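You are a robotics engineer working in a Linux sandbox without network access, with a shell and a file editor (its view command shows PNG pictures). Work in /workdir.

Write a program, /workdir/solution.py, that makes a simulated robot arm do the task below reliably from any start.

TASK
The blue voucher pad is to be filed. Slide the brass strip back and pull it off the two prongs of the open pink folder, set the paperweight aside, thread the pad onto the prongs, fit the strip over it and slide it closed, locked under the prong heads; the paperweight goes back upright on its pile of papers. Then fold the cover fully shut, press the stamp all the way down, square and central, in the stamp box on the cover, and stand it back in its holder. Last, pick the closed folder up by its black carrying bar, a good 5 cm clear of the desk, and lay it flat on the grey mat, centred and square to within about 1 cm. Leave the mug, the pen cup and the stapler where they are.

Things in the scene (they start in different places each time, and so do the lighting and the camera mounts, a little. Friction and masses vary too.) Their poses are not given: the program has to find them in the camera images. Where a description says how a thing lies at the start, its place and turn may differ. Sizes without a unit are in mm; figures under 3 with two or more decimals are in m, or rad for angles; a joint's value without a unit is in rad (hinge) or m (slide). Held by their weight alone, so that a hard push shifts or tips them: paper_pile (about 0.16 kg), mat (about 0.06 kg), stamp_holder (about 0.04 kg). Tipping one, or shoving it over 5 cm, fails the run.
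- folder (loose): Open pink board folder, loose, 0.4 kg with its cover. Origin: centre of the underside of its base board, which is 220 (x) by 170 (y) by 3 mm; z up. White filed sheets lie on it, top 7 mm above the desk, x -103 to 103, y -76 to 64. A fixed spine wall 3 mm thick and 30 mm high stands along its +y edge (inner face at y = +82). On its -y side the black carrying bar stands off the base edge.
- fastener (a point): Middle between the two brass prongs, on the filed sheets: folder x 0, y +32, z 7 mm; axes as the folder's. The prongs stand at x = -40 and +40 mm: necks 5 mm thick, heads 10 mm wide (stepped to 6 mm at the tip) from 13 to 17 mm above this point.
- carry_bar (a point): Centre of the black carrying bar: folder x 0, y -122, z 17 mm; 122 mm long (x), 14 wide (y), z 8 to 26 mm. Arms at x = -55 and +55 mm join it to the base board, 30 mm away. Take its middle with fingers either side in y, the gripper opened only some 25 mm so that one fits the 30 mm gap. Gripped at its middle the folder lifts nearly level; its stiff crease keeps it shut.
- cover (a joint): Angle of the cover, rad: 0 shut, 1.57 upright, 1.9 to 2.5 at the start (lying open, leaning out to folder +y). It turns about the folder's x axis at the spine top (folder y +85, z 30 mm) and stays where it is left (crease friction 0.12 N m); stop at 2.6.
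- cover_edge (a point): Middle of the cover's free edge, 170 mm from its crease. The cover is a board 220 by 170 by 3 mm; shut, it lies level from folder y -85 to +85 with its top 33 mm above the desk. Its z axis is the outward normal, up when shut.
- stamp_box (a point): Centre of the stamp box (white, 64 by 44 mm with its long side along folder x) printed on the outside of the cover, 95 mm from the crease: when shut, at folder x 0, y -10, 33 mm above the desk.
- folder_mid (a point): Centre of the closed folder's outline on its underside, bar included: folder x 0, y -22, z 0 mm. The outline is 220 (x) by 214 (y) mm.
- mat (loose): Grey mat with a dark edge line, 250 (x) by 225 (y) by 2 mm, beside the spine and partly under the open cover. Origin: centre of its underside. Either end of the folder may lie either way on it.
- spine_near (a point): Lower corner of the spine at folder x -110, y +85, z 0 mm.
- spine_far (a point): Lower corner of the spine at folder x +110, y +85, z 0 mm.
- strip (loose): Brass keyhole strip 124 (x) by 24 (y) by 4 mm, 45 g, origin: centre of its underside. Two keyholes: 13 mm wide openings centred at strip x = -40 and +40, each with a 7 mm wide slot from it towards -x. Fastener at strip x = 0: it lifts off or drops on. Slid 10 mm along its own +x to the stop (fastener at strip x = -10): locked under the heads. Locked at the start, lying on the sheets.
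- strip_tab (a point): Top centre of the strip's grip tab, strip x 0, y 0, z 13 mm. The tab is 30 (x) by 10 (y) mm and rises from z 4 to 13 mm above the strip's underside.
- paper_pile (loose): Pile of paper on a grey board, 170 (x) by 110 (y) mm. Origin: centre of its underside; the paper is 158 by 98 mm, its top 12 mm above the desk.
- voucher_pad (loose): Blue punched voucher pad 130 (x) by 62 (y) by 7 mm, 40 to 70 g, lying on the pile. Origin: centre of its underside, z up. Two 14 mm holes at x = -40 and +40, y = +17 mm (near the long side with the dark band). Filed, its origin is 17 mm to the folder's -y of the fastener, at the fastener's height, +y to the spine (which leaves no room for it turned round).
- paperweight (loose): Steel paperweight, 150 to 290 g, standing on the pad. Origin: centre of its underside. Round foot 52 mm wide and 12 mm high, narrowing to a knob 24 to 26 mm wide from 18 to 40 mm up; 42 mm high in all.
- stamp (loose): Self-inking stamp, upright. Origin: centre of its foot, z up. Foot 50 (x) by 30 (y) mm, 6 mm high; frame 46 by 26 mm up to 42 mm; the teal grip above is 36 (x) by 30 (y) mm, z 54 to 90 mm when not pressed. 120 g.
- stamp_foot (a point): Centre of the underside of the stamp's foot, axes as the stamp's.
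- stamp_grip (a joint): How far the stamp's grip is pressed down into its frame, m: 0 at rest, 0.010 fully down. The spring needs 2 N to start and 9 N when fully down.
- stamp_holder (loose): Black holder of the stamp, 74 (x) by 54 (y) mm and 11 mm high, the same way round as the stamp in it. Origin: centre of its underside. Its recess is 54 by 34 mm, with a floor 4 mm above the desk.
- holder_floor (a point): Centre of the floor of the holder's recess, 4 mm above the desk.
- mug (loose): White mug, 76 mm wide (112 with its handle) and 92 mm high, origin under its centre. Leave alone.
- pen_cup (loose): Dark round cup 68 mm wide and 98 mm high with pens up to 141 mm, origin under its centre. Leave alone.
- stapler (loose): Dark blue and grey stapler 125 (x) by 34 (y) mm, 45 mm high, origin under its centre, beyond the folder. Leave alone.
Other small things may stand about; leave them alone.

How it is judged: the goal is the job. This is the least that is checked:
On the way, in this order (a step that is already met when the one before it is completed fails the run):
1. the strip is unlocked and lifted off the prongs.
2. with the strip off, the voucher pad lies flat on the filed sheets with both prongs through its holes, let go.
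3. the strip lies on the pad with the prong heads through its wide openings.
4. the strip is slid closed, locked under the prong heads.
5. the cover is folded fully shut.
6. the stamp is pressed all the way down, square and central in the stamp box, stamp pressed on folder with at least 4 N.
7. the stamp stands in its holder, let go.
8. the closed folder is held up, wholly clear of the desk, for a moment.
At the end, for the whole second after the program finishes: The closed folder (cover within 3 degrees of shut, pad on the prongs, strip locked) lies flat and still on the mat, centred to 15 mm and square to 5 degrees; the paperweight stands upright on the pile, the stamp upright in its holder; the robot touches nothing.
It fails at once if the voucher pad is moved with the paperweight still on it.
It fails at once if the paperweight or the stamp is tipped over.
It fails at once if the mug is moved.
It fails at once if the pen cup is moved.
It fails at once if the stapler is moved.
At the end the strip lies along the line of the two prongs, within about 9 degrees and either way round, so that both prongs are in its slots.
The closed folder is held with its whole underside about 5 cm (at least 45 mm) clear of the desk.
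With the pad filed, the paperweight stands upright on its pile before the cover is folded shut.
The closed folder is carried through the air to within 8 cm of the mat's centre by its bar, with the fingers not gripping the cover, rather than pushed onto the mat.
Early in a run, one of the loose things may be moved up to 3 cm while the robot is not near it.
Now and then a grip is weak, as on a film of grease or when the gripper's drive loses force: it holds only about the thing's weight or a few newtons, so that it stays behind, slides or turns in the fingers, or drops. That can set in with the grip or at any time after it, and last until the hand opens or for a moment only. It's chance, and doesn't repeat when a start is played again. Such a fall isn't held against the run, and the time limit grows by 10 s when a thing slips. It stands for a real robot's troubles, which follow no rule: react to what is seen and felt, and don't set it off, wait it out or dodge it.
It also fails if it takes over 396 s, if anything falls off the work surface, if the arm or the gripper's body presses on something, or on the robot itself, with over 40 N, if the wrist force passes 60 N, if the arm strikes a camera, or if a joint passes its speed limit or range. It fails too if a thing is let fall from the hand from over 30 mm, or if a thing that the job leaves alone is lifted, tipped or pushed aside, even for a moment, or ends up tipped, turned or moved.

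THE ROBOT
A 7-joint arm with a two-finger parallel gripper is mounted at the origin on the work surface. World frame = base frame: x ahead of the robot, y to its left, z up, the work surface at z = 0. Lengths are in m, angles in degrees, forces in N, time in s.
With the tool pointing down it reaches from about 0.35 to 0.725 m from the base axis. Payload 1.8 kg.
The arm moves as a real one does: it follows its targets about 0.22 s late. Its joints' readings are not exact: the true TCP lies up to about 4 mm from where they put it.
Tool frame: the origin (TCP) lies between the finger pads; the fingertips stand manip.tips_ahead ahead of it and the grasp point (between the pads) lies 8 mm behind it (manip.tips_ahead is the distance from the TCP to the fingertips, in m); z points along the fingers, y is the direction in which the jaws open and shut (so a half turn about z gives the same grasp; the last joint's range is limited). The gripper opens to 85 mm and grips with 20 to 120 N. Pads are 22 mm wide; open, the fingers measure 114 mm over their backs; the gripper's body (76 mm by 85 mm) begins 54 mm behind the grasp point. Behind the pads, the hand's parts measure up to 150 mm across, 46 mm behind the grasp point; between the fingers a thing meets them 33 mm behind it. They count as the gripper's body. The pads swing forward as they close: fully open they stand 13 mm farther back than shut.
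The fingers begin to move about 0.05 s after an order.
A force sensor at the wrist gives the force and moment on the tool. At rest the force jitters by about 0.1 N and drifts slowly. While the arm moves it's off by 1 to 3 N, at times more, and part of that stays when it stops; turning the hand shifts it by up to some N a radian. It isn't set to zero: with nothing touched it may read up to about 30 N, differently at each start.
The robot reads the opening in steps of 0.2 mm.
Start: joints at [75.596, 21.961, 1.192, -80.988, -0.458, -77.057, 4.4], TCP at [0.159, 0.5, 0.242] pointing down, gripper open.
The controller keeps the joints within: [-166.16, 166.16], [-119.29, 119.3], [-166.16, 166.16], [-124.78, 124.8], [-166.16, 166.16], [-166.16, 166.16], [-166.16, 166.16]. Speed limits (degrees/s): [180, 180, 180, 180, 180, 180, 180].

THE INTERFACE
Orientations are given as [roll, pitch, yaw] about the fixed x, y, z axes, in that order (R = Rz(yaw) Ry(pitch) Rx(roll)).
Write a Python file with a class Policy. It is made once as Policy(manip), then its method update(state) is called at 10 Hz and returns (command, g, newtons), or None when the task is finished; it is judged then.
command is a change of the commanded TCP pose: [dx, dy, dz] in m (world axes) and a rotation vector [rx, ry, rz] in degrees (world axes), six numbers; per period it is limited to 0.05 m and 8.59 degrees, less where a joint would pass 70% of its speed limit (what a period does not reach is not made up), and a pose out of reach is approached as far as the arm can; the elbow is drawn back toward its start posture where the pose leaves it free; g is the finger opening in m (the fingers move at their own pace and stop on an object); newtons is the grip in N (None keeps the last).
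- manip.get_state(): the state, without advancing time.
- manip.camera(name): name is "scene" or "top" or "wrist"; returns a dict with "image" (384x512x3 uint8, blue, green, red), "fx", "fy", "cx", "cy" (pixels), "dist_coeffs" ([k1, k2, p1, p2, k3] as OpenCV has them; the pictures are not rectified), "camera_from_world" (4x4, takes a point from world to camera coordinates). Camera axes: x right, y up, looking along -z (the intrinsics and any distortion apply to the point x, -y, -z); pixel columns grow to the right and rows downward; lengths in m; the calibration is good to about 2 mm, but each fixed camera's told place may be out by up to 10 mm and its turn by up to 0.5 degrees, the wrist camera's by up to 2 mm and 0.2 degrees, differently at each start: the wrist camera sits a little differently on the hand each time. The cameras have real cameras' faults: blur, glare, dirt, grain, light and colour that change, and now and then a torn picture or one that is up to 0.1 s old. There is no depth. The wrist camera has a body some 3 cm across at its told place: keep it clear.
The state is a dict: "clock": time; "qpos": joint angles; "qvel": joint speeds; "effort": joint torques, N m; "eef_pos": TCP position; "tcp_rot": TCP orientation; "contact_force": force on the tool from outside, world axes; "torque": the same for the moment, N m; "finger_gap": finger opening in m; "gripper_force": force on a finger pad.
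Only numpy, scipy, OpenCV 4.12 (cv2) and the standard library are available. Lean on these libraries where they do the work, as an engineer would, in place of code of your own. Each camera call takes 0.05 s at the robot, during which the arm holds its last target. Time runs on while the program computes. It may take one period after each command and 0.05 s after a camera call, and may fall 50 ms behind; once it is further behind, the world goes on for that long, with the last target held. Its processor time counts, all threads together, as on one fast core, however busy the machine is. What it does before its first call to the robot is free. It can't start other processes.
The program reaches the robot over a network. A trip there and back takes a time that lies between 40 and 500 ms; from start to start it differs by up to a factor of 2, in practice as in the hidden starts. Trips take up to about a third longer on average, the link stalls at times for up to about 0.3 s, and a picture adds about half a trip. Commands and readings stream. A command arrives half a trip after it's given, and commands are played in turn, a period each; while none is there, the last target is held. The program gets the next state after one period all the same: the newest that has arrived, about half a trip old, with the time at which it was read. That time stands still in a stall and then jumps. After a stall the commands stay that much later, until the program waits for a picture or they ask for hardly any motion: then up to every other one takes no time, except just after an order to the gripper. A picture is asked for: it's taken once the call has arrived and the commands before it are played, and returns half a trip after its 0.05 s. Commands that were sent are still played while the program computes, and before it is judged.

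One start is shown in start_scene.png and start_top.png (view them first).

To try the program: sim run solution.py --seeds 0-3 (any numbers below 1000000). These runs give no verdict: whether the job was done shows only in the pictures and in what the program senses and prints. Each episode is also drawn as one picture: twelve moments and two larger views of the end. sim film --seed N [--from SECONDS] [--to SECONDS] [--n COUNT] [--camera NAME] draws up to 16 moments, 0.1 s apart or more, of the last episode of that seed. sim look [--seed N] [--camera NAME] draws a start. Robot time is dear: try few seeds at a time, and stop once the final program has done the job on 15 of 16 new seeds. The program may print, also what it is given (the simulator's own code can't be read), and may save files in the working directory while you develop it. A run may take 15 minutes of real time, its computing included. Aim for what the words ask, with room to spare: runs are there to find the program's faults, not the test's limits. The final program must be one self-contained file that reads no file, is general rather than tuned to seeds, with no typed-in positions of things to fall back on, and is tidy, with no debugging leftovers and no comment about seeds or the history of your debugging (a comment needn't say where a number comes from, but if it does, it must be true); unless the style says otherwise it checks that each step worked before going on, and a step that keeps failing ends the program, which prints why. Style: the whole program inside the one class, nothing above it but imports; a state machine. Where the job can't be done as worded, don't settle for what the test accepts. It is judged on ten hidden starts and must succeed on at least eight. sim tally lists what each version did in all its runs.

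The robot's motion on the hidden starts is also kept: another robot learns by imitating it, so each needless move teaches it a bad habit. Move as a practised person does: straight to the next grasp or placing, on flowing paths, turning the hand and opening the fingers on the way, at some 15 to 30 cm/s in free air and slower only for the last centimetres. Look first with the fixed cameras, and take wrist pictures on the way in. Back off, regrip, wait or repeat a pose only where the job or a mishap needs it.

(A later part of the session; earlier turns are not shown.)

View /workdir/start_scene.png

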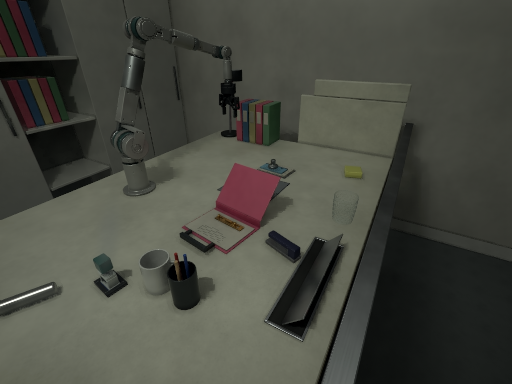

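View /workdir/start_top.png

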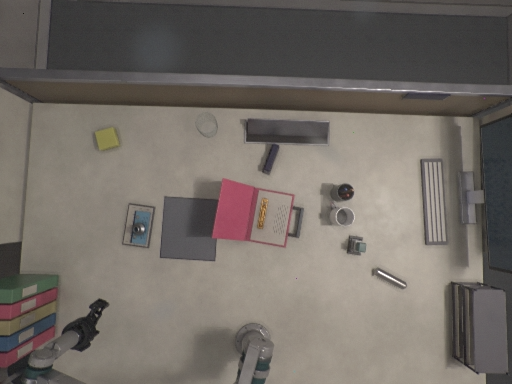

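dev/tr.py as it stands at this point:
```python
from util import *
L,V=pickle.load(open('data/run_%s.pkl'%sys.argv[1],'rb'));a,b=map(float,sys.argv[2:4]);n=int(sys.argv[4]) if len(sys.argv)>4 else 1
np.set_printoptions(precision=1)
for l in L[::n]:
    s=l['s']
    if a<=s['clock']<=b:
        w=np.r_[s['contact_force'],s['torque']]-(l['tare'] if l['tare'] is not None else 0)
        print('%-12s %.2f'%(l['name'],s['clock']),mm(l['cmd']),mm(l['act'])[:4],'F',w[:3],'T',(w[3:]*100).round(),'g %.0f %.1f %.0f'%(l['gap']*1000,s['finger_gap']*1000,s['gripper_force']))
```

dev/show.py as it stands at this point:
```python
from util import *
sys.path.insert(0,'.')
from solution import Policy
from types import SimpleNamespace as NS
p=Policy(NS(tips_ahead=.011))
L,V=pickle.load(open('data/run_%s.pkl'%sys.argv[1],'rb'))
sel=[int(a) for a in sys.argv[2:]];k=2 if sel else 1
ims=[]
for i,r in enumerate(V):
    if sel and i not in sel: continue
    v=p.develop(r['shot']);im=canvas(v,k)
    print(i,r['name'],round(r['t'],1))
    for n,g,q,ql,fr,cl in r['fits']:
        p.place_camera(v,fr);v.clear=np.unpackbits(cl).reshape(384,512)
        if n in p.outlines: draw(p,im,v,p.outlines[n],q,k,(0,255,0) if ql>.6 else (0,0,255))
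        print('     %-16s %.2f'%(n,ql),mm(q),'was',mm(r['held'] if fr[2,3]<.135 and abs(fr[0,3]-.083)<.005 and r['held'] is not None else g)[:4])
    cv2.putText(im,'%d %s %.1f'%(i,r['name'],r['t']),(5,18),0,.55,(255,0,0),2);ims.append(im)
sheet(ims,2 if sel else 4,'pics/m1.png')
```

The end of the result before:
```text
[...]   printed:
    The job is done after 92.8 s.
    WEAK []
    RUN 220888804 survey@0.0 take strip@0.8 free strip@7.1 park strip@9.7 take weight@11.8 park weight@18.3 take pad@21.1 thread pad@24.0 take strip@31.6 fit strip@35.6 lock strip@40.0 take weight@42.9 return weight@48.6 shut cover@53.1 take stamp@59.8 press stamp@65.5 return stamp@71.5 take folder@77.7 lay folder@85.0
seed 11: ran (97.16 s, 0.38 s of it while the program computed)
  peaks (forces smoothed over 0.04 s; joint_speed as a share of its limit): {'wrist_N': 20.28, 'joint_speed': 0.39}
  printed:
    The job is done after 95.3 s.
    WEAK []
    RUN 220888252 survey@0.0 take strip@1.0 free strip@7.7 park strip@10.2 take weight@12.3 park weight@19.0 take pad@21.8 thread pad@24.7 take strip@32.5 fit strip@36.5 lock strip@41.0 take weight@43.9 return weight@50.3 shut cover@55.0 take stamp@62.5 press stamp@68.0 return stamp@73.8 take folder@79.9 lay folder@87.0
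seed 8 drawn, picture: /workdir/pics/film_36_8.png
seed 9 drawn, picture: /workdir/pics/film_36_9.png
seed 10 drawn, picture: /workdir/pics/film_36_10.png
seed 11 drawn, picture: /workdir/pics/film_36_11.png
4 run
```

```bash
cd /workdir && python3 dev/tr.py 220887943 40.5 54 2 | cut -c1-150; python3 dev/show.py 220887943 7 8 9 10 11 12 13 14 15 16 | cut -c1-130
```

View /workdir/pics/m1.png

```text
take strip   40.69 [538.6 -27.5  23.3   1.7   0.    0. ] [538.4 -27.5  53.7   1.7] F [ 0.6 -0.1 -0.3] T [1. 0. 1.] g 24 24.1 0
take strip   40.88 [538.6 -27.5  23.3   1.7   0.    0. ] [538.6 -27.5  39.5   1.7] F [1.1 0.1 0.3] T [1. 0. 0.] g 24 24.1 0
take strip   41.08 [538.6 -27.5  23.3   1.7   0.    0. ] [538.5 -27.5  29.5   1.7] F [0. 0. 0.] T [0. 0. 0.] g 0 24.1 0
take strip   41.27 [538.6 -27.5  23.3   1.7   0.    0. ] [538.5 -27.5  24.8   1.7] F [ 0.5 -0.4 -0.9] T [-1. -2. -1.] g 0 24.1 0
take strip   41.48 [538.6 -27.5  23.3   1.7   0.    0. ] [538.6 -27.5  23.8   1.7] F [ 0.5 -0.6 -0.8] T [ 1. -2.  0.] g 0 18.1 0
fit strip    41.69 [538.6 -27.5  23.4   1.7   0.    0. ] [539.  -27.6  23.8   1.7] F [0.3 0.1 1.8] T [ 3.  3. -0.] g 0 8.5 42
fit strip    41.85 [538.6 -27.5  30.    1.7   0.    0. ] [539.  -27.6  23.6   1.7] F [ 0.5 -0.2 -0.1] T [-2.  0.  0.] g 0 10.0 2
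fit strip    42.08 [538.6 -24.5  46.3   1.7  -0.   -0. ] [538.7 -27.5  23.3   1.7] F [ 0.4 -0.3 -0.4] T [-1. -3. -1.] g 0 10.0 1
fit strip    42.29 [538.   -3.6  52.4   1.7  -0.   -0. ] [538.7 -27.5  23.3   1.7] F [ 0.7 -0.5 -0.3] T [-2. -3.  0.] g 0 10.0 1
fit strip    42.49 [537.2  26.2  52.5   1.6  -0.1  -0. ] [535.7 -27.3  25.9   1.6] F [ 1.2 -0.9 -0.6] T [ 1. -1.  1.] g 0 10.0 1
fit strip    42.62 [536.5  53.   52.5   1.6  -0.1  -0.1] [534.9 -27.5  35.1   1.6] F [ 0.1 -0.3 -0.7] T [-0. -1.  0.] g 0 5.8 0
fit strip    42.77 [536.5  53.   52.5   1.6  -0.1  -0.1] [537.  -21.3  45.8   1.5] F [ 0.5 -0.4  0.6] T [-2. -1.  1.] g 24 0.0 0
fit strip    43.02 [536.5  53.   53.    1.6  -0.1  -0.1] [537.3   9.5  51.7   1.6] F [ 0.7  0.6 -0.7] T [ 1. -1. -0.] g 24 0.0 0
fit strip    43.23 [536.5  53.   67.5   1.6  -0.1  -0.1] [536.5  39.4  52.5   1.9] F [-0.2  0.1  0.3] T [-0. -1. -0.] g 24 1.4 0
fit strip    43.44 [536.5  53.   82.    1.6  -0.1  -0.1] [536.4  52.2  52.9   1.8] F [ 0.8 -0.4 -0.7] T [2. 0. 0.] g 24 24.1 0
fit strip    43.66 [536.5  53.   82.5   1.6  -0.1  -0.1] [536.4  52.8  53.1   1.6] F [ 0.5 -0.1 -0.1] T [-0. -1.  0.] g 24 24.1 0
take strip   43.88 [536.5  53.   84.1   1.6  -0.1  -0.1] [536.2  52.7  60.9   1.6] F [ 0.5 -0.5 -0.7] T [ 1. -1.  0.] g 24 24.1 0
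take strip   44.09 [536.3  47.4  94.6   1.6  -0.1  -0. ] [536.7  52.8  76.8   1.6] F [0.9 0.5 1.2] T [ 1. -0.  0.] g 24 24.1 0
take strip   44.27 [535.   16.2  97.1   1.6  -0.   -0. ] [536.4  52.8  81.5   1.6] F [ 0.5 -0.1 -0.3] T [ 0. -0. -0.] g 24 24.1 0
take strip   44.49 [533.8 -15.5  90.8   1.5  -0.   -0. ] [536.2  52.6  86.    1.6] F [ 0.6 -0.4 -0.5] T [-0. -0.  1.] g 24 24.1 0
take strip   44.68 [533.5 -21.4  89.5   1.5  -0.   -0. ] [536.   47.3  93.2   1.8] F [1.3 0.3 0.2] T [3. 0. 0.] g 24 24.1 0
take strip   44.88 [533.5 -21.4  89.5   1.5   0.    0. ] [537.   20.6  97.    1.9] F [ 0.2  0.9 -0.2] T [ 1. -0. -0.] g 24 24.1 0
take strip   45.06 [533.5 -21.4  89.5   1.5   0.    0. ] [536.2  -9.5  95.4   1.5] F [ 1.1 -1.7  0.5] T [-14.  -1.  -0.] g 24 24.1 0
take strip   45.81 [533.7 -21.6  88.    1.5  -0.1  -0. ] [533.3 -21.7  89.8   1.5] F [-0.6  0.   0.6] T [ 1.  1. -0.] g 24 24.1 0
take strip   46.01 [535.7 -23.8  73.9   1.6  -1.1  -0.1] [533.3 -21.8  89.7   1.5] F [-0.1 -0.2  0.5] T [ 0.  0. -1.] g 24 24.1 0
take strip   46.22 [538.  -26.3  53.4   1.7  -2.1  -0.3] [533.4 -21.5  89.7   1.5] F [-0.  -0.3 -0.2] T [1. 1. 1.] g 24 24.1 0
take strip   46.40 [538.3 -26.7  40.    1.7  -2.3  -0.3] [533.8 -21.8  87.7   1.5] F [ 0.1 -0.7  0.2] T [ 1.  1. -0.] g 24 24.1 0
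take strip   46.57 [538.3 -26.7  29.9   1.7  -2.3  -0.3] [535.2 -22.5  78.8   1.6] F [-0.5  0.3  1.5] T [1. 2. 0.] g 24 24.1 0
take strip   46.81 [538.3 -26.7  26.5   1.7  -2.3  -0.3] [537.4 -24.1  57.1   1.8] F [-0.1  0.3  0.1] T [ 2.  3. -1.] g 24 24.1 0
take strip   47.02 [538.3 -26.7  26.4   1.7  -2.3  -0.3] [538.1 -26.2  41.7   1.8] F [0.  0.2 0.4] T [2. 3. 0.] g 24 24.1 0
take strip   47.11 [538.3 -26.7  26.4   1.7  -2.3  -0.3] [538.2 -26.4  37.    1.8] F [-0.1 -0.1  0.5] T [1. 4. 0.] g 24 24.1 0
take strip   47.42 [538.3 -26.7  26.4   1.7  -2.3  -0.3] [538.3 -26.9  27.7   1.8] F [-0.3  0.1 -0.2] T [ 0. -2. -0.] g 0 24.1 0
take strip   47.59 [538.3 -26.7  26.4   1.7  -2.3  -0.3] [538.3 -27.   26.8   1.8] F [-0.3  0.  -0.3] T [-0. -1. -0.] g 0 24.1 0
take strip   47.76 [538.3 -26.7  26.4   1.7  -2.3  -0.3] [538.3 -26.9  26.6   1.7] F [-0.1 -0.1  0.2] T [-1. -1. -1.] g 0 15.6 0
fit strip    48.02 [538.3 -26.7  26.5   1.7  -2.3  -0.3] [538.4 -27.   26.7   1.7] F [0.1 0.2 1.8] T [ 1. -3. -1.] g 0 8.1 42
fit strip    48.21 [538.3 -26.7  33.1   1.7  -2.3  -0.3] [538.4 -27.   26.7   1.7] F [0.1 0.2 1.8] T [-2. -2. -2.] g 0 8.1 42
fit strip    48.39 [538.2 -21.9  48.2   1.7  -2.2  -0.3] [538.4 -27.   26.7   1.7] F [-0.1  0.3  2.1] T [-3. -3. -2.] g 0 8.1 42
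fit strip    48.56 [537.6   1.8  52.4   1.7  -1.6  -0.2] [538.4 -27.   26.7   1.7] F [-0.1  0.3  1.8] T [-3. -4. -1.] g 0 8.1 42
fit strip    48.83 [536.7  31.7  52.4   1.7  -0.8  -0.1] [533.4 -26.5  28.9   1.6] F [-1.2 -1.  -1.4] T [-2.  6. -1.] g 0 8.1 41
fit strip    49.02 [536.   56.1  52.4   1.6  -0.2  -0.1] [536.2 -22.7  43.1   1.6] F [ 0.2 -0.7 -0.6] T [-3. -3. -1.] g 0 8.1 41
fit strip    49.17 [535.9  61.7  52.4   1.6  -0.   -0. ] [537.   -9.   49.8   1.5] F [ 0.4 -0.3 -0.8] T [-3. -2. -1.] g 0 8.1 41
fit strip    49.40 [535.9  61.7  52.4   1.6  -0.   -0. ] [537.2  22.8  53.6   1.6] F [ 0.6  1.  -0.3] T [ 0. -2. -1.] g 0 8.1 41
fit strip    49.54 [535.9  61.7  52.4   1.6  -0.   -0. ] [537.   43.5  54.6   1.8] F [ 0.3 -0.2 -1.1] T [ 1. -2. -1.] g 0 8.1 41
fit strip    50.38 [535.6  61.5  49.4   1.7  -0.1  -0. ] [535.8  61.2  52.5   1.6] F [-0.2  0.1  0.4] T [ 0. -0. -0.] g 0 8.1 41
fit strip    50.52 [535.3  61.4  43.8   1.7  -0.1  -0. ] [535.8  61.4  52.5   1.7] F [ 0.2 -0.  -0. ] T [-0.  0.  0.] g 0 8.1 41
fit strip    50.80 [535.3  61.4  42.8   1.7  -0.1  -0. ] [535.8  61.6  52.5   1.6] F [ 0.  -0.   0.4] T [ 0.  1. -1.] g 0 8.1 41
fit strip    50.99 [535.3  61.4  42.8   1.7  -0.1  -0. ] [536.8  61.8  50.8   1.6] F [-0.2  0.  -0.2] T [-0.  1.  0.] g 0 8.1 41
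fit strip    51.16 [535.3  61.4  40.9   1.7  -0.1  -0. ] [537.4  62.3  46.9   1.7] F [-0.2  0.4  0.3] T [ 1.  1. -1.] g 0 8.1 41
fit strip    51.41 [535.3  61.4  37.5   1.7  -0.1  -0. ] [535.5  61.8  43.5   1.7] F [0.1 0.2 0.4] T [ 1.  1. -0.] g 0 8.1 41
fit strip    51.59 [535.3  61.4  37.1   1.7  -0.1  -0. ] [535.3  61.8  43.1   1.8] F [-0.   0.1  0.2] T [-0. -0. -0.] g 0 8.1 41
fit strip    51.79 [535.3  61.4  35.3   1.7  -0.1  -0. ] [535.3  61.7  41.3   1.8] F [-0.  -0.4  0.3] T [0. 1. 0.] g 0 8.1 41
fit strip    51.98 [535.3  61.4  32.8   1.7  -0.1  -0. ] [535.1  61.8  38.5   1.8] F [ 0.1  0.2 -0.1] T [-0.  1. -1.] g 0 8.1 41
fit strip    52.20 [535.3  61.4  30.8   1.7  -0.1  -0. ] [535.2  61.8  37.3   1.8] F [ 0.2 -0.   0.1] T [ 0.  1. -1.] g 0 8.1 41
fit strip    52.36 [535.3  61.4  30.8   1.7  -0.1  -0. ] [535.2  61.8  36.    1.8] F [ 0.3 -0.1  0.7] T [ 0. -0.  0.] g 0 8.1 42
fit strip    52.58 [535.3  61.4  30.8   1.7  -0.1  -0. ] [535.9  61.6  34.    1.8] F [-0.4  0.3  4.3] T [ 0. -7. -1.] g 0 8.1 42
fit strip    52.73 [535.3  61.4  34.1   1.7  -0.1  -0. ] [536.4  61.5  33.7   1.8] F [-1.9  0.6 10.9] T [ 5. 13.  0.] g 0 8.1 43
fit strip    52.98 [535.3  61.4  45.8   1.7  -0.1  -0. ] [536.9  61.5  33.7   1.8] F [-1.7  0.2 11.6] T [ 4. 19. -0.] g 0 8.1 43
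fit strip    53.20 [535.3  61.4  52.8   1.7  -0.1  -0. ] [536.9  61.5  33.7   1.8] F [-1.8  0.6 11.7] T [ 7. 19. -0.] g 0 8.1 43
fit strip    53.38 [535.3  61.4  52.8   1.7  -0.1  -0. ] [536.8  61.5  33.7   1.8] F [-0.3  0.6 10.9] T [10. -9. -1.] g 0 8.1 43
fit strip    53.56 [535.3  61.4  52.8   1.7  -0.1  -0. ] [534.   61.4  35.5   1.7] F [-0.  -0.3  1.4] T [ -0. -19.  -0.] g 0 8.1 42
7 take strip 39.0
     open folder      0.96 [533.76  29.65  -0.5    1.6    0.     0.  ] was [533.82  29.43  -0.44   1.72]
     strip            1.00 [535.64 -27.55   6.5    1.68   0.     0.  ] was [535.36 -27.32   6.5    1.6 ]
     pad              0.91 [532.96  44.54   5.99   1.85   0.     0.  ] was [533.34  44.65   6.9    1.6 ]
8 take strip 45.2
     open folder      0.97 [533.7   29.61  -0.45   1.63   0.     0.  ] was [533.76  29.65  -0.5    1.6 ]
     strip            1.00 [536.03 -26.89   9.47   1.71  -2.31  -0.32] was [537.5  -25.44   6.55   1.54]
     pad              0.94 [532.92  44.48   6.08   1.88   0.     0.  ] was [532.89  44.49   6.04   1.87]
9 fit strip 49.7
     strip            1.00 [ -2.43  -0.   -17.18   0.     0.06   0.04] was [ -3.09   0.   -17.15   0.  ]
     open folder      0.98 [533.85  29.31  -0.45   1.71   0.     0.  ] was [533.7   29.61  -0.45   1.63]
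10 fit strip 53.7
     strip            0.94 [ -2.43   0.02 -17.21   0.01   0.08   0.04] was [ -2.43  -0.   -17.18   0.  ]
     open folder      0.98 [532.28  29.18  -0.45   2.21   0.     0.  ] was [533.85  29.31  -0.45   1.71]
11 fit strip 57.7
     strip            0.94 [ -2.42   0.04 -17.23   0.01   0.1    0.04] was [ -2.43   0.02 -17.21   0.01]
     open folder      0.99 [530.77  29.21  -0.45   2.58   0.     0.  ] was [532.28  29.18  -0.45   2.21]
12 take strip 63.7
     open folder      0.96 [529.02  29.18  -0.44   2.99   0.     0.  ] was [530.77  29.21  -0.45   2.58]
     strip            0.95 [528.85  61.02  21.09   2.4    0.63   0.18] was [531.35  61.13  35.66   2.99]
     pad              0.54 [528.07  44.22   7.29   3.4    0.     0.  ] was [529.89  46.02   6.09   3.24]
13 search 69.5
     strip            1.00 [ 523.41   79.99   11.26 -176.79    0.      0.  ] was [ 522.1    79.76   10.   -180.  ]
14 take strip 71.5
     open folder      0.97 [528.11  44.6   -0.41   3.33   0.     0.  ] was [529.02  45.18  -0.44   2.99]
     strip            1.00 [524.89  80.65  14.34   3.27   0.31   0.01] was [526.19  83.37  11.29   3.55]
     strip            1.00 [524.92  80.67  14.32   3.19   0.     0.  ] was [524.89  80.65  14.32   3.27]
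     pad              0.74 [527.33  59.88   7.73   3.52   0.     0.  ] was [527.07  59.63   7.32   3.74]
15 lock strip 76.7
     strip            1.00 [ -2.82   0.03 -17.07   0.01   0.08   0.03] was [ -3.53   0.   -17.1    0.  ]
     open folder      1.00 [528.56  44.6   -0.41   3.43   0.     0.  ] was [528.11  44.6   -0.41   3.33]
16 lock strip 78.3
     strip            1.00 [ -2.84   0.03 -17.06   0.     0.07   0.03] was [ -2.82   0.03 -17.07   0.01]
     open folder      0.99 [530.69  44.63  -0.41   2.9    0.     0.  ] was [528.56  44.6   -0.41   3.43]
```

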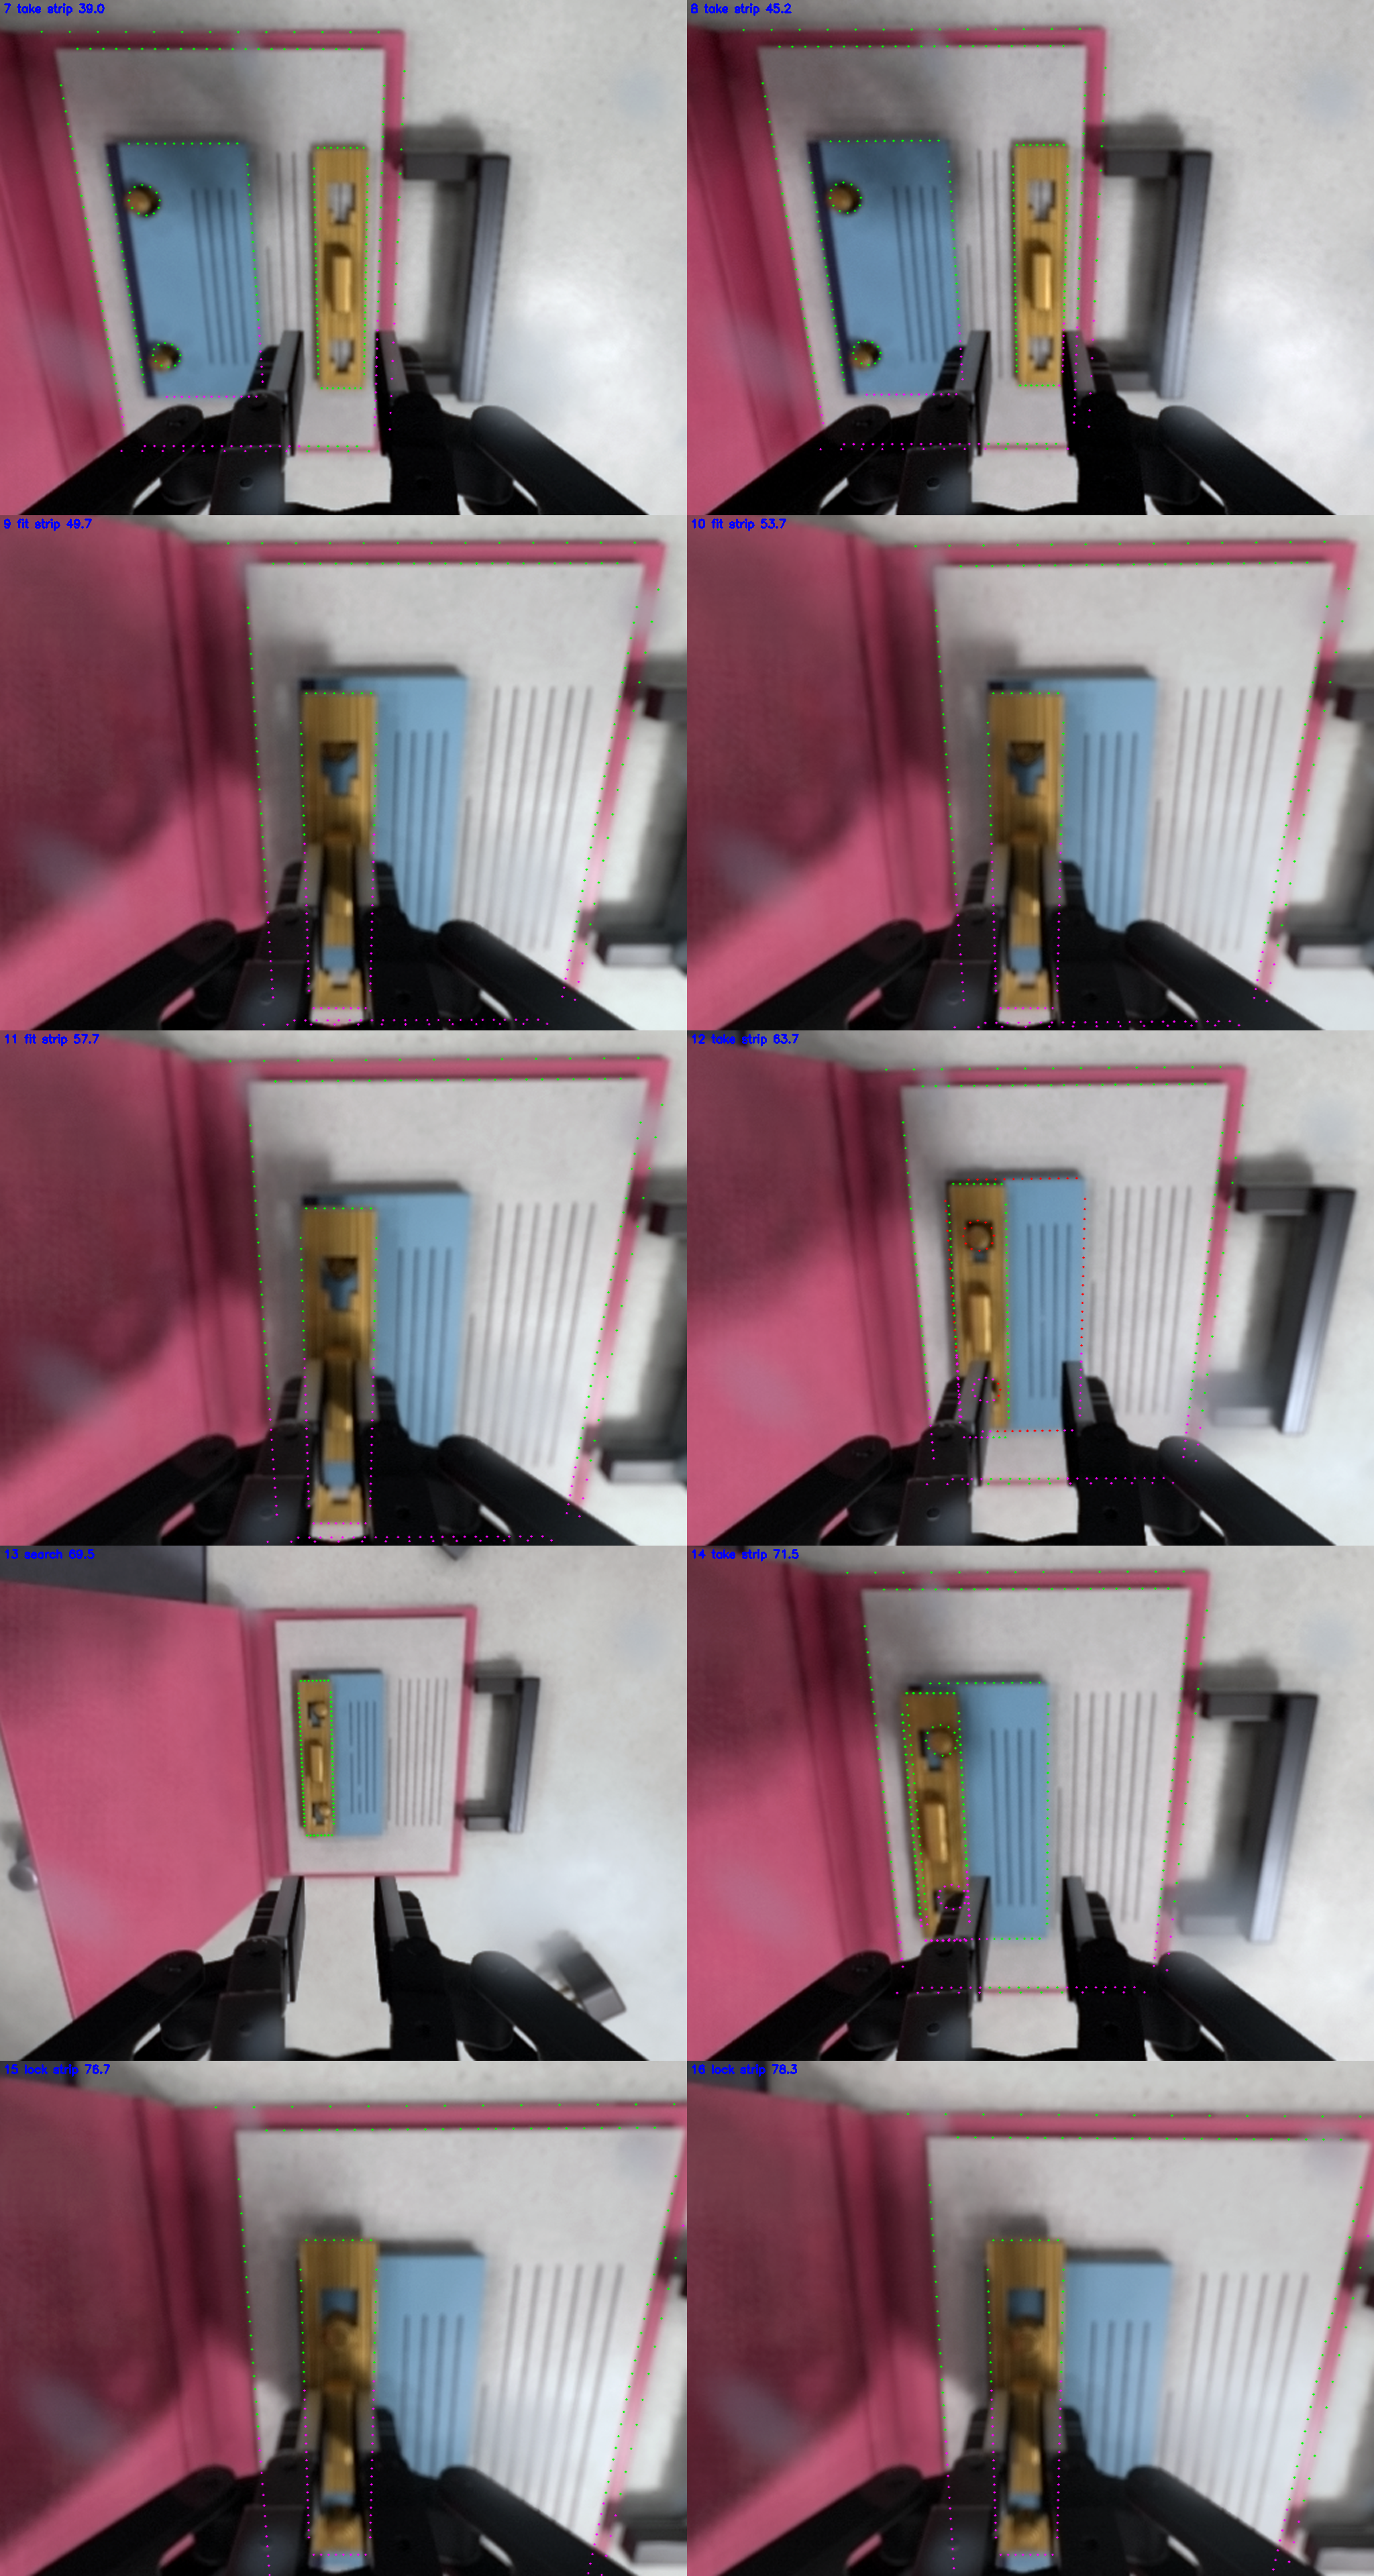

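```bash
cd /workdir && python3 dev/tr.py 220888844 65 77.5 2 | cut -c1-150; python3 dev/show.py 220888844 | grep -A30 "take stamp 6" | cut -c1-130;  python3 dev/show.py 220888844 13 15 16 17 18 19 >/dev/null
```

View /workdir/pics/m1.png

```text
take stamp   65.20 [ 496.3 -290.6   77.9    3.2    0.     0. ] [ 496.6 -290.6   94.7    3.1] F [ 0.4 -0.3 -0.3] T [-1. -0.  1.] g 46 46.0 0
take stamp   65.39 [ 496.3 -290.6   77.9    3.2    0.     0. ] [ 496.7 -290.4   84.5    3.2] F [ 0.9 -0.1 -0.3] T [-1. -1. -0.] g 46 46.0 0
take stamp   65.62 [ 496.3 -290.6   77.9    3.2    0.     0. ] [ 496.3 -290.9   79.2    3.2] F [ 0.1 -0.3 -0.1] T [-2.  2. -1.] g 0 46.0 0
take stamp   65.82 [ 496.3 -290.6   77.9    3.2    0.     0. ] [ 496.1 -291.3   78.3    3.1] F [-0.2 -0.4 -0.6] T [-2.  0. -1.] g 0 46.0 0
take stamp   65.98 [ 496.3 -290.6   77.9    3.2    0.     0. ] [ 496.2 -291.1   78.4    3.1] F [-0.4  0.   1.6] T [ 7.  7. -0.] g 0 29.1 52
press stamp  66.20 [ 496.3 -290.6   79.5    3.2    0.     0. ] [ 496.2 -291.1   78.3    3.2] F [-0.2  0.2  1.8] T [ 4.  5. -1.] g 0 29.1 52
press stamp  66.39 [ 496.3 -290.6   94.5    3.2   -0.    -0. ] [ 496.2 -291.1   78.4    3.2] F [-0.2 -0.   1.9] T [-0.  3. -1.] g 0 29.1 52
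press stamp  66.60 [ 497.9 -287.7  120.5    3.1   -0.    -0. ] [ 496.2 -291.1   78.4    3.2] F [-0.2 -0.2  2. ] T [ 0.  7. -1.] g 0 29.1 52
press stamp  66.81 [ 508.9 -267.3  133.5    2.5   -0.    -0. ] [ 495.7 -290.6   78.5    3.1] F [ 0.7 -1.4 -1.4] T [-13.  -8.   1.] g 0 29.1 52
press stamp  67.01 [ 527.3 -233.2  135.     1.5   -0.    -0. ] [ 495.6 -288.6   95.2    3.1] F [ 0.  -0.2 -1.5] T [ 0. -2. -1.] g 0 29.1 52
press stamp  67.22 [ 546.3 -198.   135.6    0.4   -0.    -0. ] [ 498.4 -286.6  120.6    2.8] F [-0.3 -1.7 -0.7] T [-10.   6.  -0.] g 0 29.1 52
press stamp  67.39 [ 565.3 -162.9  136.3   -0.6   -0.    -0. ] [ 509.8 -265.2  131.     2.2] F [ 0.7 -0.5 -0.8] T [-4.  1. -0.] g 0 29.1 52
press stamp  67.58 [ 583.5 -129.3  136.9   -1.6   -0.    -0. ] [ 526.6 -233.9  134.8    1.3] F [-0.2 -0.2 -0.9] T [-1.  1.  2.] g 0 29.1 52
press stamp  67.82 [ 593.4 -110.9  137.2   -2.1   -0.    -0. ] [ 548.8 -193.5  139.1   -0. ] F [-0.8 -0.1 -0.8] T [-2.  1.  0.] g 0 29.1 52
press stamp  68.01 [ 594.6 -108.7  137.3   -2.2   -0.    -0. ] [ 566.6 -159.7  139.9   -1.1] F [-1.7 -0.3 -0.6] T [-1.  1.  1.] g 0 29.1 52
press stamp  68.21 [ 594.6 -108.7  137.3   -2.2   -0.    -0. ] [ 583.8 -125.5  140.5   -1.8] F [-0.2  0.2 -1.1] T [-3.  1. -0.] g 0 29.1 52
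press stamp  68.42 [ 594.6 -108.7  137.3   -2.2   -0.    -0. ] [ 593.3 -111.7  139.2   -2.1] F [-0.2 -0.7 -1. ] T [-6. -0.  1.] g 0 29.1 52
press stamp  69.05 [ 594.5 -108.9  134.    -2.2   -0.    -0.1] [ 594.5 -109.4  137.5   -2.3] F [-0.1  0.2 -0.2] T [-0. -1. -1.] g 0 29.1 52
press stamp  69.24 [ 594.3 -109.1  122.3   -2.1   -0.    -0. ] [ 594.5 -109.1  137.5   -2.2] F [-0.4  0.4 -0.2] T [-1. -1.  1.] g 0 29.1 52
press stamp  69.45 [ 594.2 -109.2  113.8   -2.    -0.    -0. ] [ 594.5 -108.9  136.9   -2.2] F [-0.5  0.3 -0. ] T [-1. -0.  1.] g 0 29.1 52
press stamp  69.64 [ 594.2 -109.2  107.8   -2.    -0.    -0. ] [ 596.1 -109.   133.4   -2.1] F [-0.2  0.3 -0.1] T [-2. -2. -0.] g 0 29.1 52
press stamp  69.85 [ 594.2 -109.2  101.8   -2.    -0.    -0. ] [ 594.9 -108.1  121.9   -2. ] F [-0.9  0.3  0.2] T [-2.  1.  1.] g 0 29.1 52
press stamp  70.03 [ 594.2 -109.2   98.4   -2.    -0.    -0. ] [ 594.6 -108.2  114.6   -2. ] F [-0.1 -0.1 -0.2] T [-2. -0. -0.] g 0 29.1 52
press stamp  70.25 [ 594.2 -109.2   98.4   -2.    -0.    -0. ] [ 594.3 -108.9  107.4   -2. ] F [-0.5  0.2 -0.1] T [ 0. -1. -0.] g 0 29.1 52
press stamp  70.42 [ 594.2 -109.2   96.2   -2.    -0.    -0. ] [ 594.4 -108.9  104.2   -2. ] F [-1.6  0.8  5.3] T [13. 29.  1.] g 0 29.1 52
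press stamp  70.65 [ 594.2 -109.2   94.5   -2.    -0.    -0. ] [ 594.4 -108.9  100.8   -2. ] F [-2.1  1.1  7.6] T [20. 41.  1.] g 0 29.1 53
press stamp  70.83 [ 594.2 -109.2   93.8   -2.    -0.    -0. ] [ 594.4 -108.9   99.9   -2. ] F [-2.8  1.5  8.3] T [22. 47.  0.] g 0 29.1 53
press stamp  71.05 [ 594.2 -109.2   93.1   -2.    -0.    -0. ] [ 594.5 -108.9   98.    -2. ] F [-2.8  1.8  9.4] T [25. 55.  0.] g 0 29.1 53
press stamp  71.22 [ 594.2 -109.2   92.4   -2.    -0.    -0. ] [ 594.5 -108.9   97.2   -2. ] F [-3.4  1.1 10.9] T [28. 58.  2.] g 0 29.1 53
press stamp  71.44 [ 594.2 -109.2   91.7   -2.    -0.    -0. ] [ 594.9 -109.1   97.1   -2. ] F [-4.5  2.  13.2] T [34. 74.  1.] g 0 29.1 53
return stamp 71.64 [ 594.2 -109.2   93.3   -2.    -0.    -0. ] [ 595.2 -109.2   97.1   -2. ] F [-4.3  2.1 15.4] T [40. 76.  1.] g 0 29.1 54
return stamp 71.84 [ 594.1 -109.4  108.1   -2.    -0.    -0. ] [ 595.2 -109.2   97.    -2. ] F [-4.8  2.3 17.6] T [45. 91.  1.] g 0 29.1 54
return stamp 72.05 [ 589.2 -118.5  128.8   -1.8   -0.    -0. ] [ 595.6 -109.5   97.    -1.9] F [-3.9  2.  17. ] T [43. 75.  2.] g 0 29.1 54
return stamp 72.22 [ 573.7 -147.2  134.3   -0.9   -0.    -0. ] [ 595.5 -109.4   97.    -1.9] F [-1.2  1.6 15.2] T [34. 19.  1.] g 0 29.1 54
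return stamp 72.44 [ 554.7 -182.3  134.4    0.1   -0.    -0. ] [ 594.4 -109.6  107.1   -1.9] F [1.9 0.5 2.9] T [  5. -29.   0.] g 0 29.1 52
return stamp 72.64 [ 535.6 -217.5  134.4    1.1   -0.    -0. ] [ 585.9 -122.5  123.5   -1.5] F [ 0.3  1.1 -0.6] T [-1. -2. -1.] g 0 29.1 52
return stamp 72.83 [ 516.6 -252.6  134.3    2.1   -0.    -0. ] [ 576.2 -147.8  133.7   -0.7] F [0.4 1.6 0.7] T [ 1. -2.  1.] g 0 29.1 52
return stamp 73.05 [ 501.1 -281.3  128.8    2.9   -0.    -0. ] [ 555.6 -184.8  134.9    0.4] F [-1.   0.2 -0.1] T [-1. -1. -0.] g 0 29.1 52
return stamp 73.26 [ 496.2 -290.3  114.     3.2   -0.    -0. ] [ 535.9 -221.5  135.1    1.6] F [-1.1  0.7 -0. ] T [-1. -1.  0.] g 0 29.1 52
return stamp 73.42 [ 496.1 -290.6  108.5    3.2   -0.    -0. ] [ 521.  -249.2  134.7    2.5] F [0.8 0.3 0.5] T [-1. -1. -0.] g 0 29.1 52
return stamp 73.64 [ 496.1 -290.6  108.4    3.2   -0.    -0. ] [ 501.8 -283.8  130.6    2.9] F [-1.2 -0.9  1.4] T [-9.  5. -1.] g 0 29.1 52
return stamp 73.85 [ 496.1 -290.6  108.4    3.2   -0.    -0. ] [ 497.4 -289.   116.3    3.2] F [-1.   0.3 -0.8] T [-3. -0. -0.] g 0 29.1 52
return stamp 74.48 [ 496.4 -290.   105.2    3.2   -0.    -0. ] [ 496.2 -290.3  108.6    3.2] F [-0.2 -0.3  0.3] T [-2.  1.  1.] g 0 29.1 52
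return stamp 74.67 [ 497.5 -288.4   94.     3.1   -0.    -0. ] [ 496.1 -290.4  108.6    3.2] F [ 0.1 -0.3  0.1] T [-1. -0.  1.] g 0 29.1 52
return stamp 74.86 [ 497.7 -288.    88.4    3.1   -0.    -0. ] [ 496.2 -290.5  108.     3.2] F [-0.   0.   0.2] T [-1.  0.  1.] g 0 29.1 52
return stamp 75.06 [ 497.7 -288.    87.5    3.1   -0.    -0. ] [ 496.2 -290.6  101.9    3. ] F [-0.5 -0.   0.3] T [-1.  2.  1.] g 0 29.1 52
return stamp 75.28 [ 497.7 -288.    86.8    3.1   -0.    -0. ] [ 497.1 -288.8   92.8    3. ] F [-0.3  0.2  0.6] T [1. 1. 1.] g 0 29.1 52
return stamp 75.47 [ 497.7 -288.    82.9    3.1   -0.    -0. ] [ 497.7 -288.1   88.9    3.1] F [-0.3  0.2  0.7] T [-0. -0.  2.] g 0 29.1 52
return stamp 75.67 [ 497.7 -288.    81.9    3.1   -0.    -0. ] [ 497.7 -288.1   87.9    3. ] F [-0.4  0.2  0.6] T [0. 1. 1.] g 0 29.1 52
return stamp 75.84 [ 497.7 -288.    80.5    3.1   -0.    -0. ] [ 497.7 -288.1   86.5    3.1] F [-0.6  0.1  0.3] T [-1.  1.  1.] g 0 29.1 52
return stamp 76.07 [ 497.7 -288.    78.5    3.1   -0.    -0. ] [ 498.  -288.4   84.3    3.1] F [-1.2  0.   4.2] T [12.  6.  3.] g 0 29.1 52
return stamp 76.24 [ 497.7 -288.    78.5    3.1   -0.    -0. ] [ 497.9 -288.4   83.     3.1] F [-0.8  0.8  4.7] T [13.  4.  2.] g 0 29.1 52
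return stamp 76.47 [ 497.7 -288.    81.8    3.1   -0.    -0. ] [ 497.9 -288.4   80.9    3.1] F [-0.8  0.7  6.1] T [15.  5.  3.] g 0 29.1 53
return stamp 76.66 [ 497.7 -288.    93.4    3.1   -0.    -0. ] [ 497.9 -288.4   79.7    3.1] F [-1.5  0.8  6.8] T [18.  5.  3.] g 0 29.1 53
return stamp 76.88 [ 497.7 -288.    97.5    3.1   -0.    -0. ] [ 497.9 -288.4   79.5    3.1] F [-1.3  0.6  7.3] T [17.  7.  3.] g 0 29.1 53
return stamp 77.07 [ 497.7 -288.    97.5    3.1   -0.    -0. ] [ 497.7 -288.4   80.3    3.1] F [ 0.3 -0.4  5.9] T [ -6. -34.  -0.] g 0 29.1 53
return stamp 77.27 [ 497.7 -288.    97.5    3.1   -0.    -0. ] [ 494.9 -286.    88.     2.5] F [-0.5  1.3 -0.2] T [ 1.  1. -0.] g 0 29.1 52
12 take stamp 62.9
     stamp in holder  0.81 [ 496.35 -290.62    0.29    3.17    0.      0.  ] was [ 496.13 -291.72    0.29    0.94]
13 take stamp 63.4
     shut folder      1.00 [607.88 -97.15   0.    -2.37   0.     0.  ] was [607.11 -98.8    0.    -2.18]
     mat              1.00 [539.29 143.35   0.     2.24   0.     0.  ] was [539.06 142.61   0.     2.29]
14 press stamp 68.5
     stamp            0.95 [  0.25   0.   -74.12   0.     0.01   0.05] was [  0.13   0.   -73.97   0.  ]
     shut folder      1.00 [594.86 -99.27   0.26  -2.03   0.     0.  ] was [595.11 -98.8    0.29  -2.18]
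15 return stamp 73.9
     stamp            0.86 [  0.54   0.   -73.84   0.     0.01   0.05] was [  0.25   0.   -74.12   0.  ]
     holder           0.96 [ 498.3  -288.06    0.29    3.06    0.      0.  ] was [ 496.35 -290.62    0.29    3.17]
16 return stamp 77.4
     stamp            0.84 [  0.59   0.   -73.78   0.     0.01   0.05] was [  0.54   0.   -73.84   0.  ]
     holder           0.95 [ 498.61 -287.38    0.29    2.97    0.      0.  ] was [ 498.3  -288.06    0.29    3.06]
17 return stamp 80.6
     stamp            0.84 [  0.6    0.   -73.77   0.     0.01   0.05] was [  0.59   0.   -73.78   0.  ]
     holder           0.95 [ 498.6  -287.29    0.29    2.86    0.      0.  ] was [ 498.61 -287.38    0.29    2.97]
18 take stamp 86.1
     stamp            0.64 [ 484.89 -287.35    4.29    4.51    0.      0.  ] was [ 484.6  -287.29    4.29    2.86]
19 return stamp 90.3
     stamp            0.51 [  0.54   0.   -74.08   0.     0.01   0.03] was [  0.06   0.   -74.01   0.  ]
     stamp            0.51 [  1.52   0.   -72.92   0.     0.01   0.03] was [  0.06   0.   -74.01   0.  ]
     holder           0.82 [ 498.   -284.96    0.29    3.3     0.      0.  ] was [ 498.6  -287.29    0.29    2.86]
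20 take folder 95.4
     shut folder      1.00 [596.17 -99.7    0.31  -2.08   0.     0.  ] was [594.86 -99.27   0.26  -2.03]
     pen cup          0.00 [ 487.02 -493.33    0.29    0.24    0.      0.  ] was [ 487.02 -493.33    0.29    0.24]
21 lay folder 107.3
     shut folder      1.00 [524.34 162.13   2.28   2.58   0.    -0.  ] was [523.84 162.8    2.26   2.58]
     mat              1.00 [523.71 139.8    0.26   2.69   0.     0.  ] was [524.84 140.82   0.26   2.58]
22 lay folder 107.8
```

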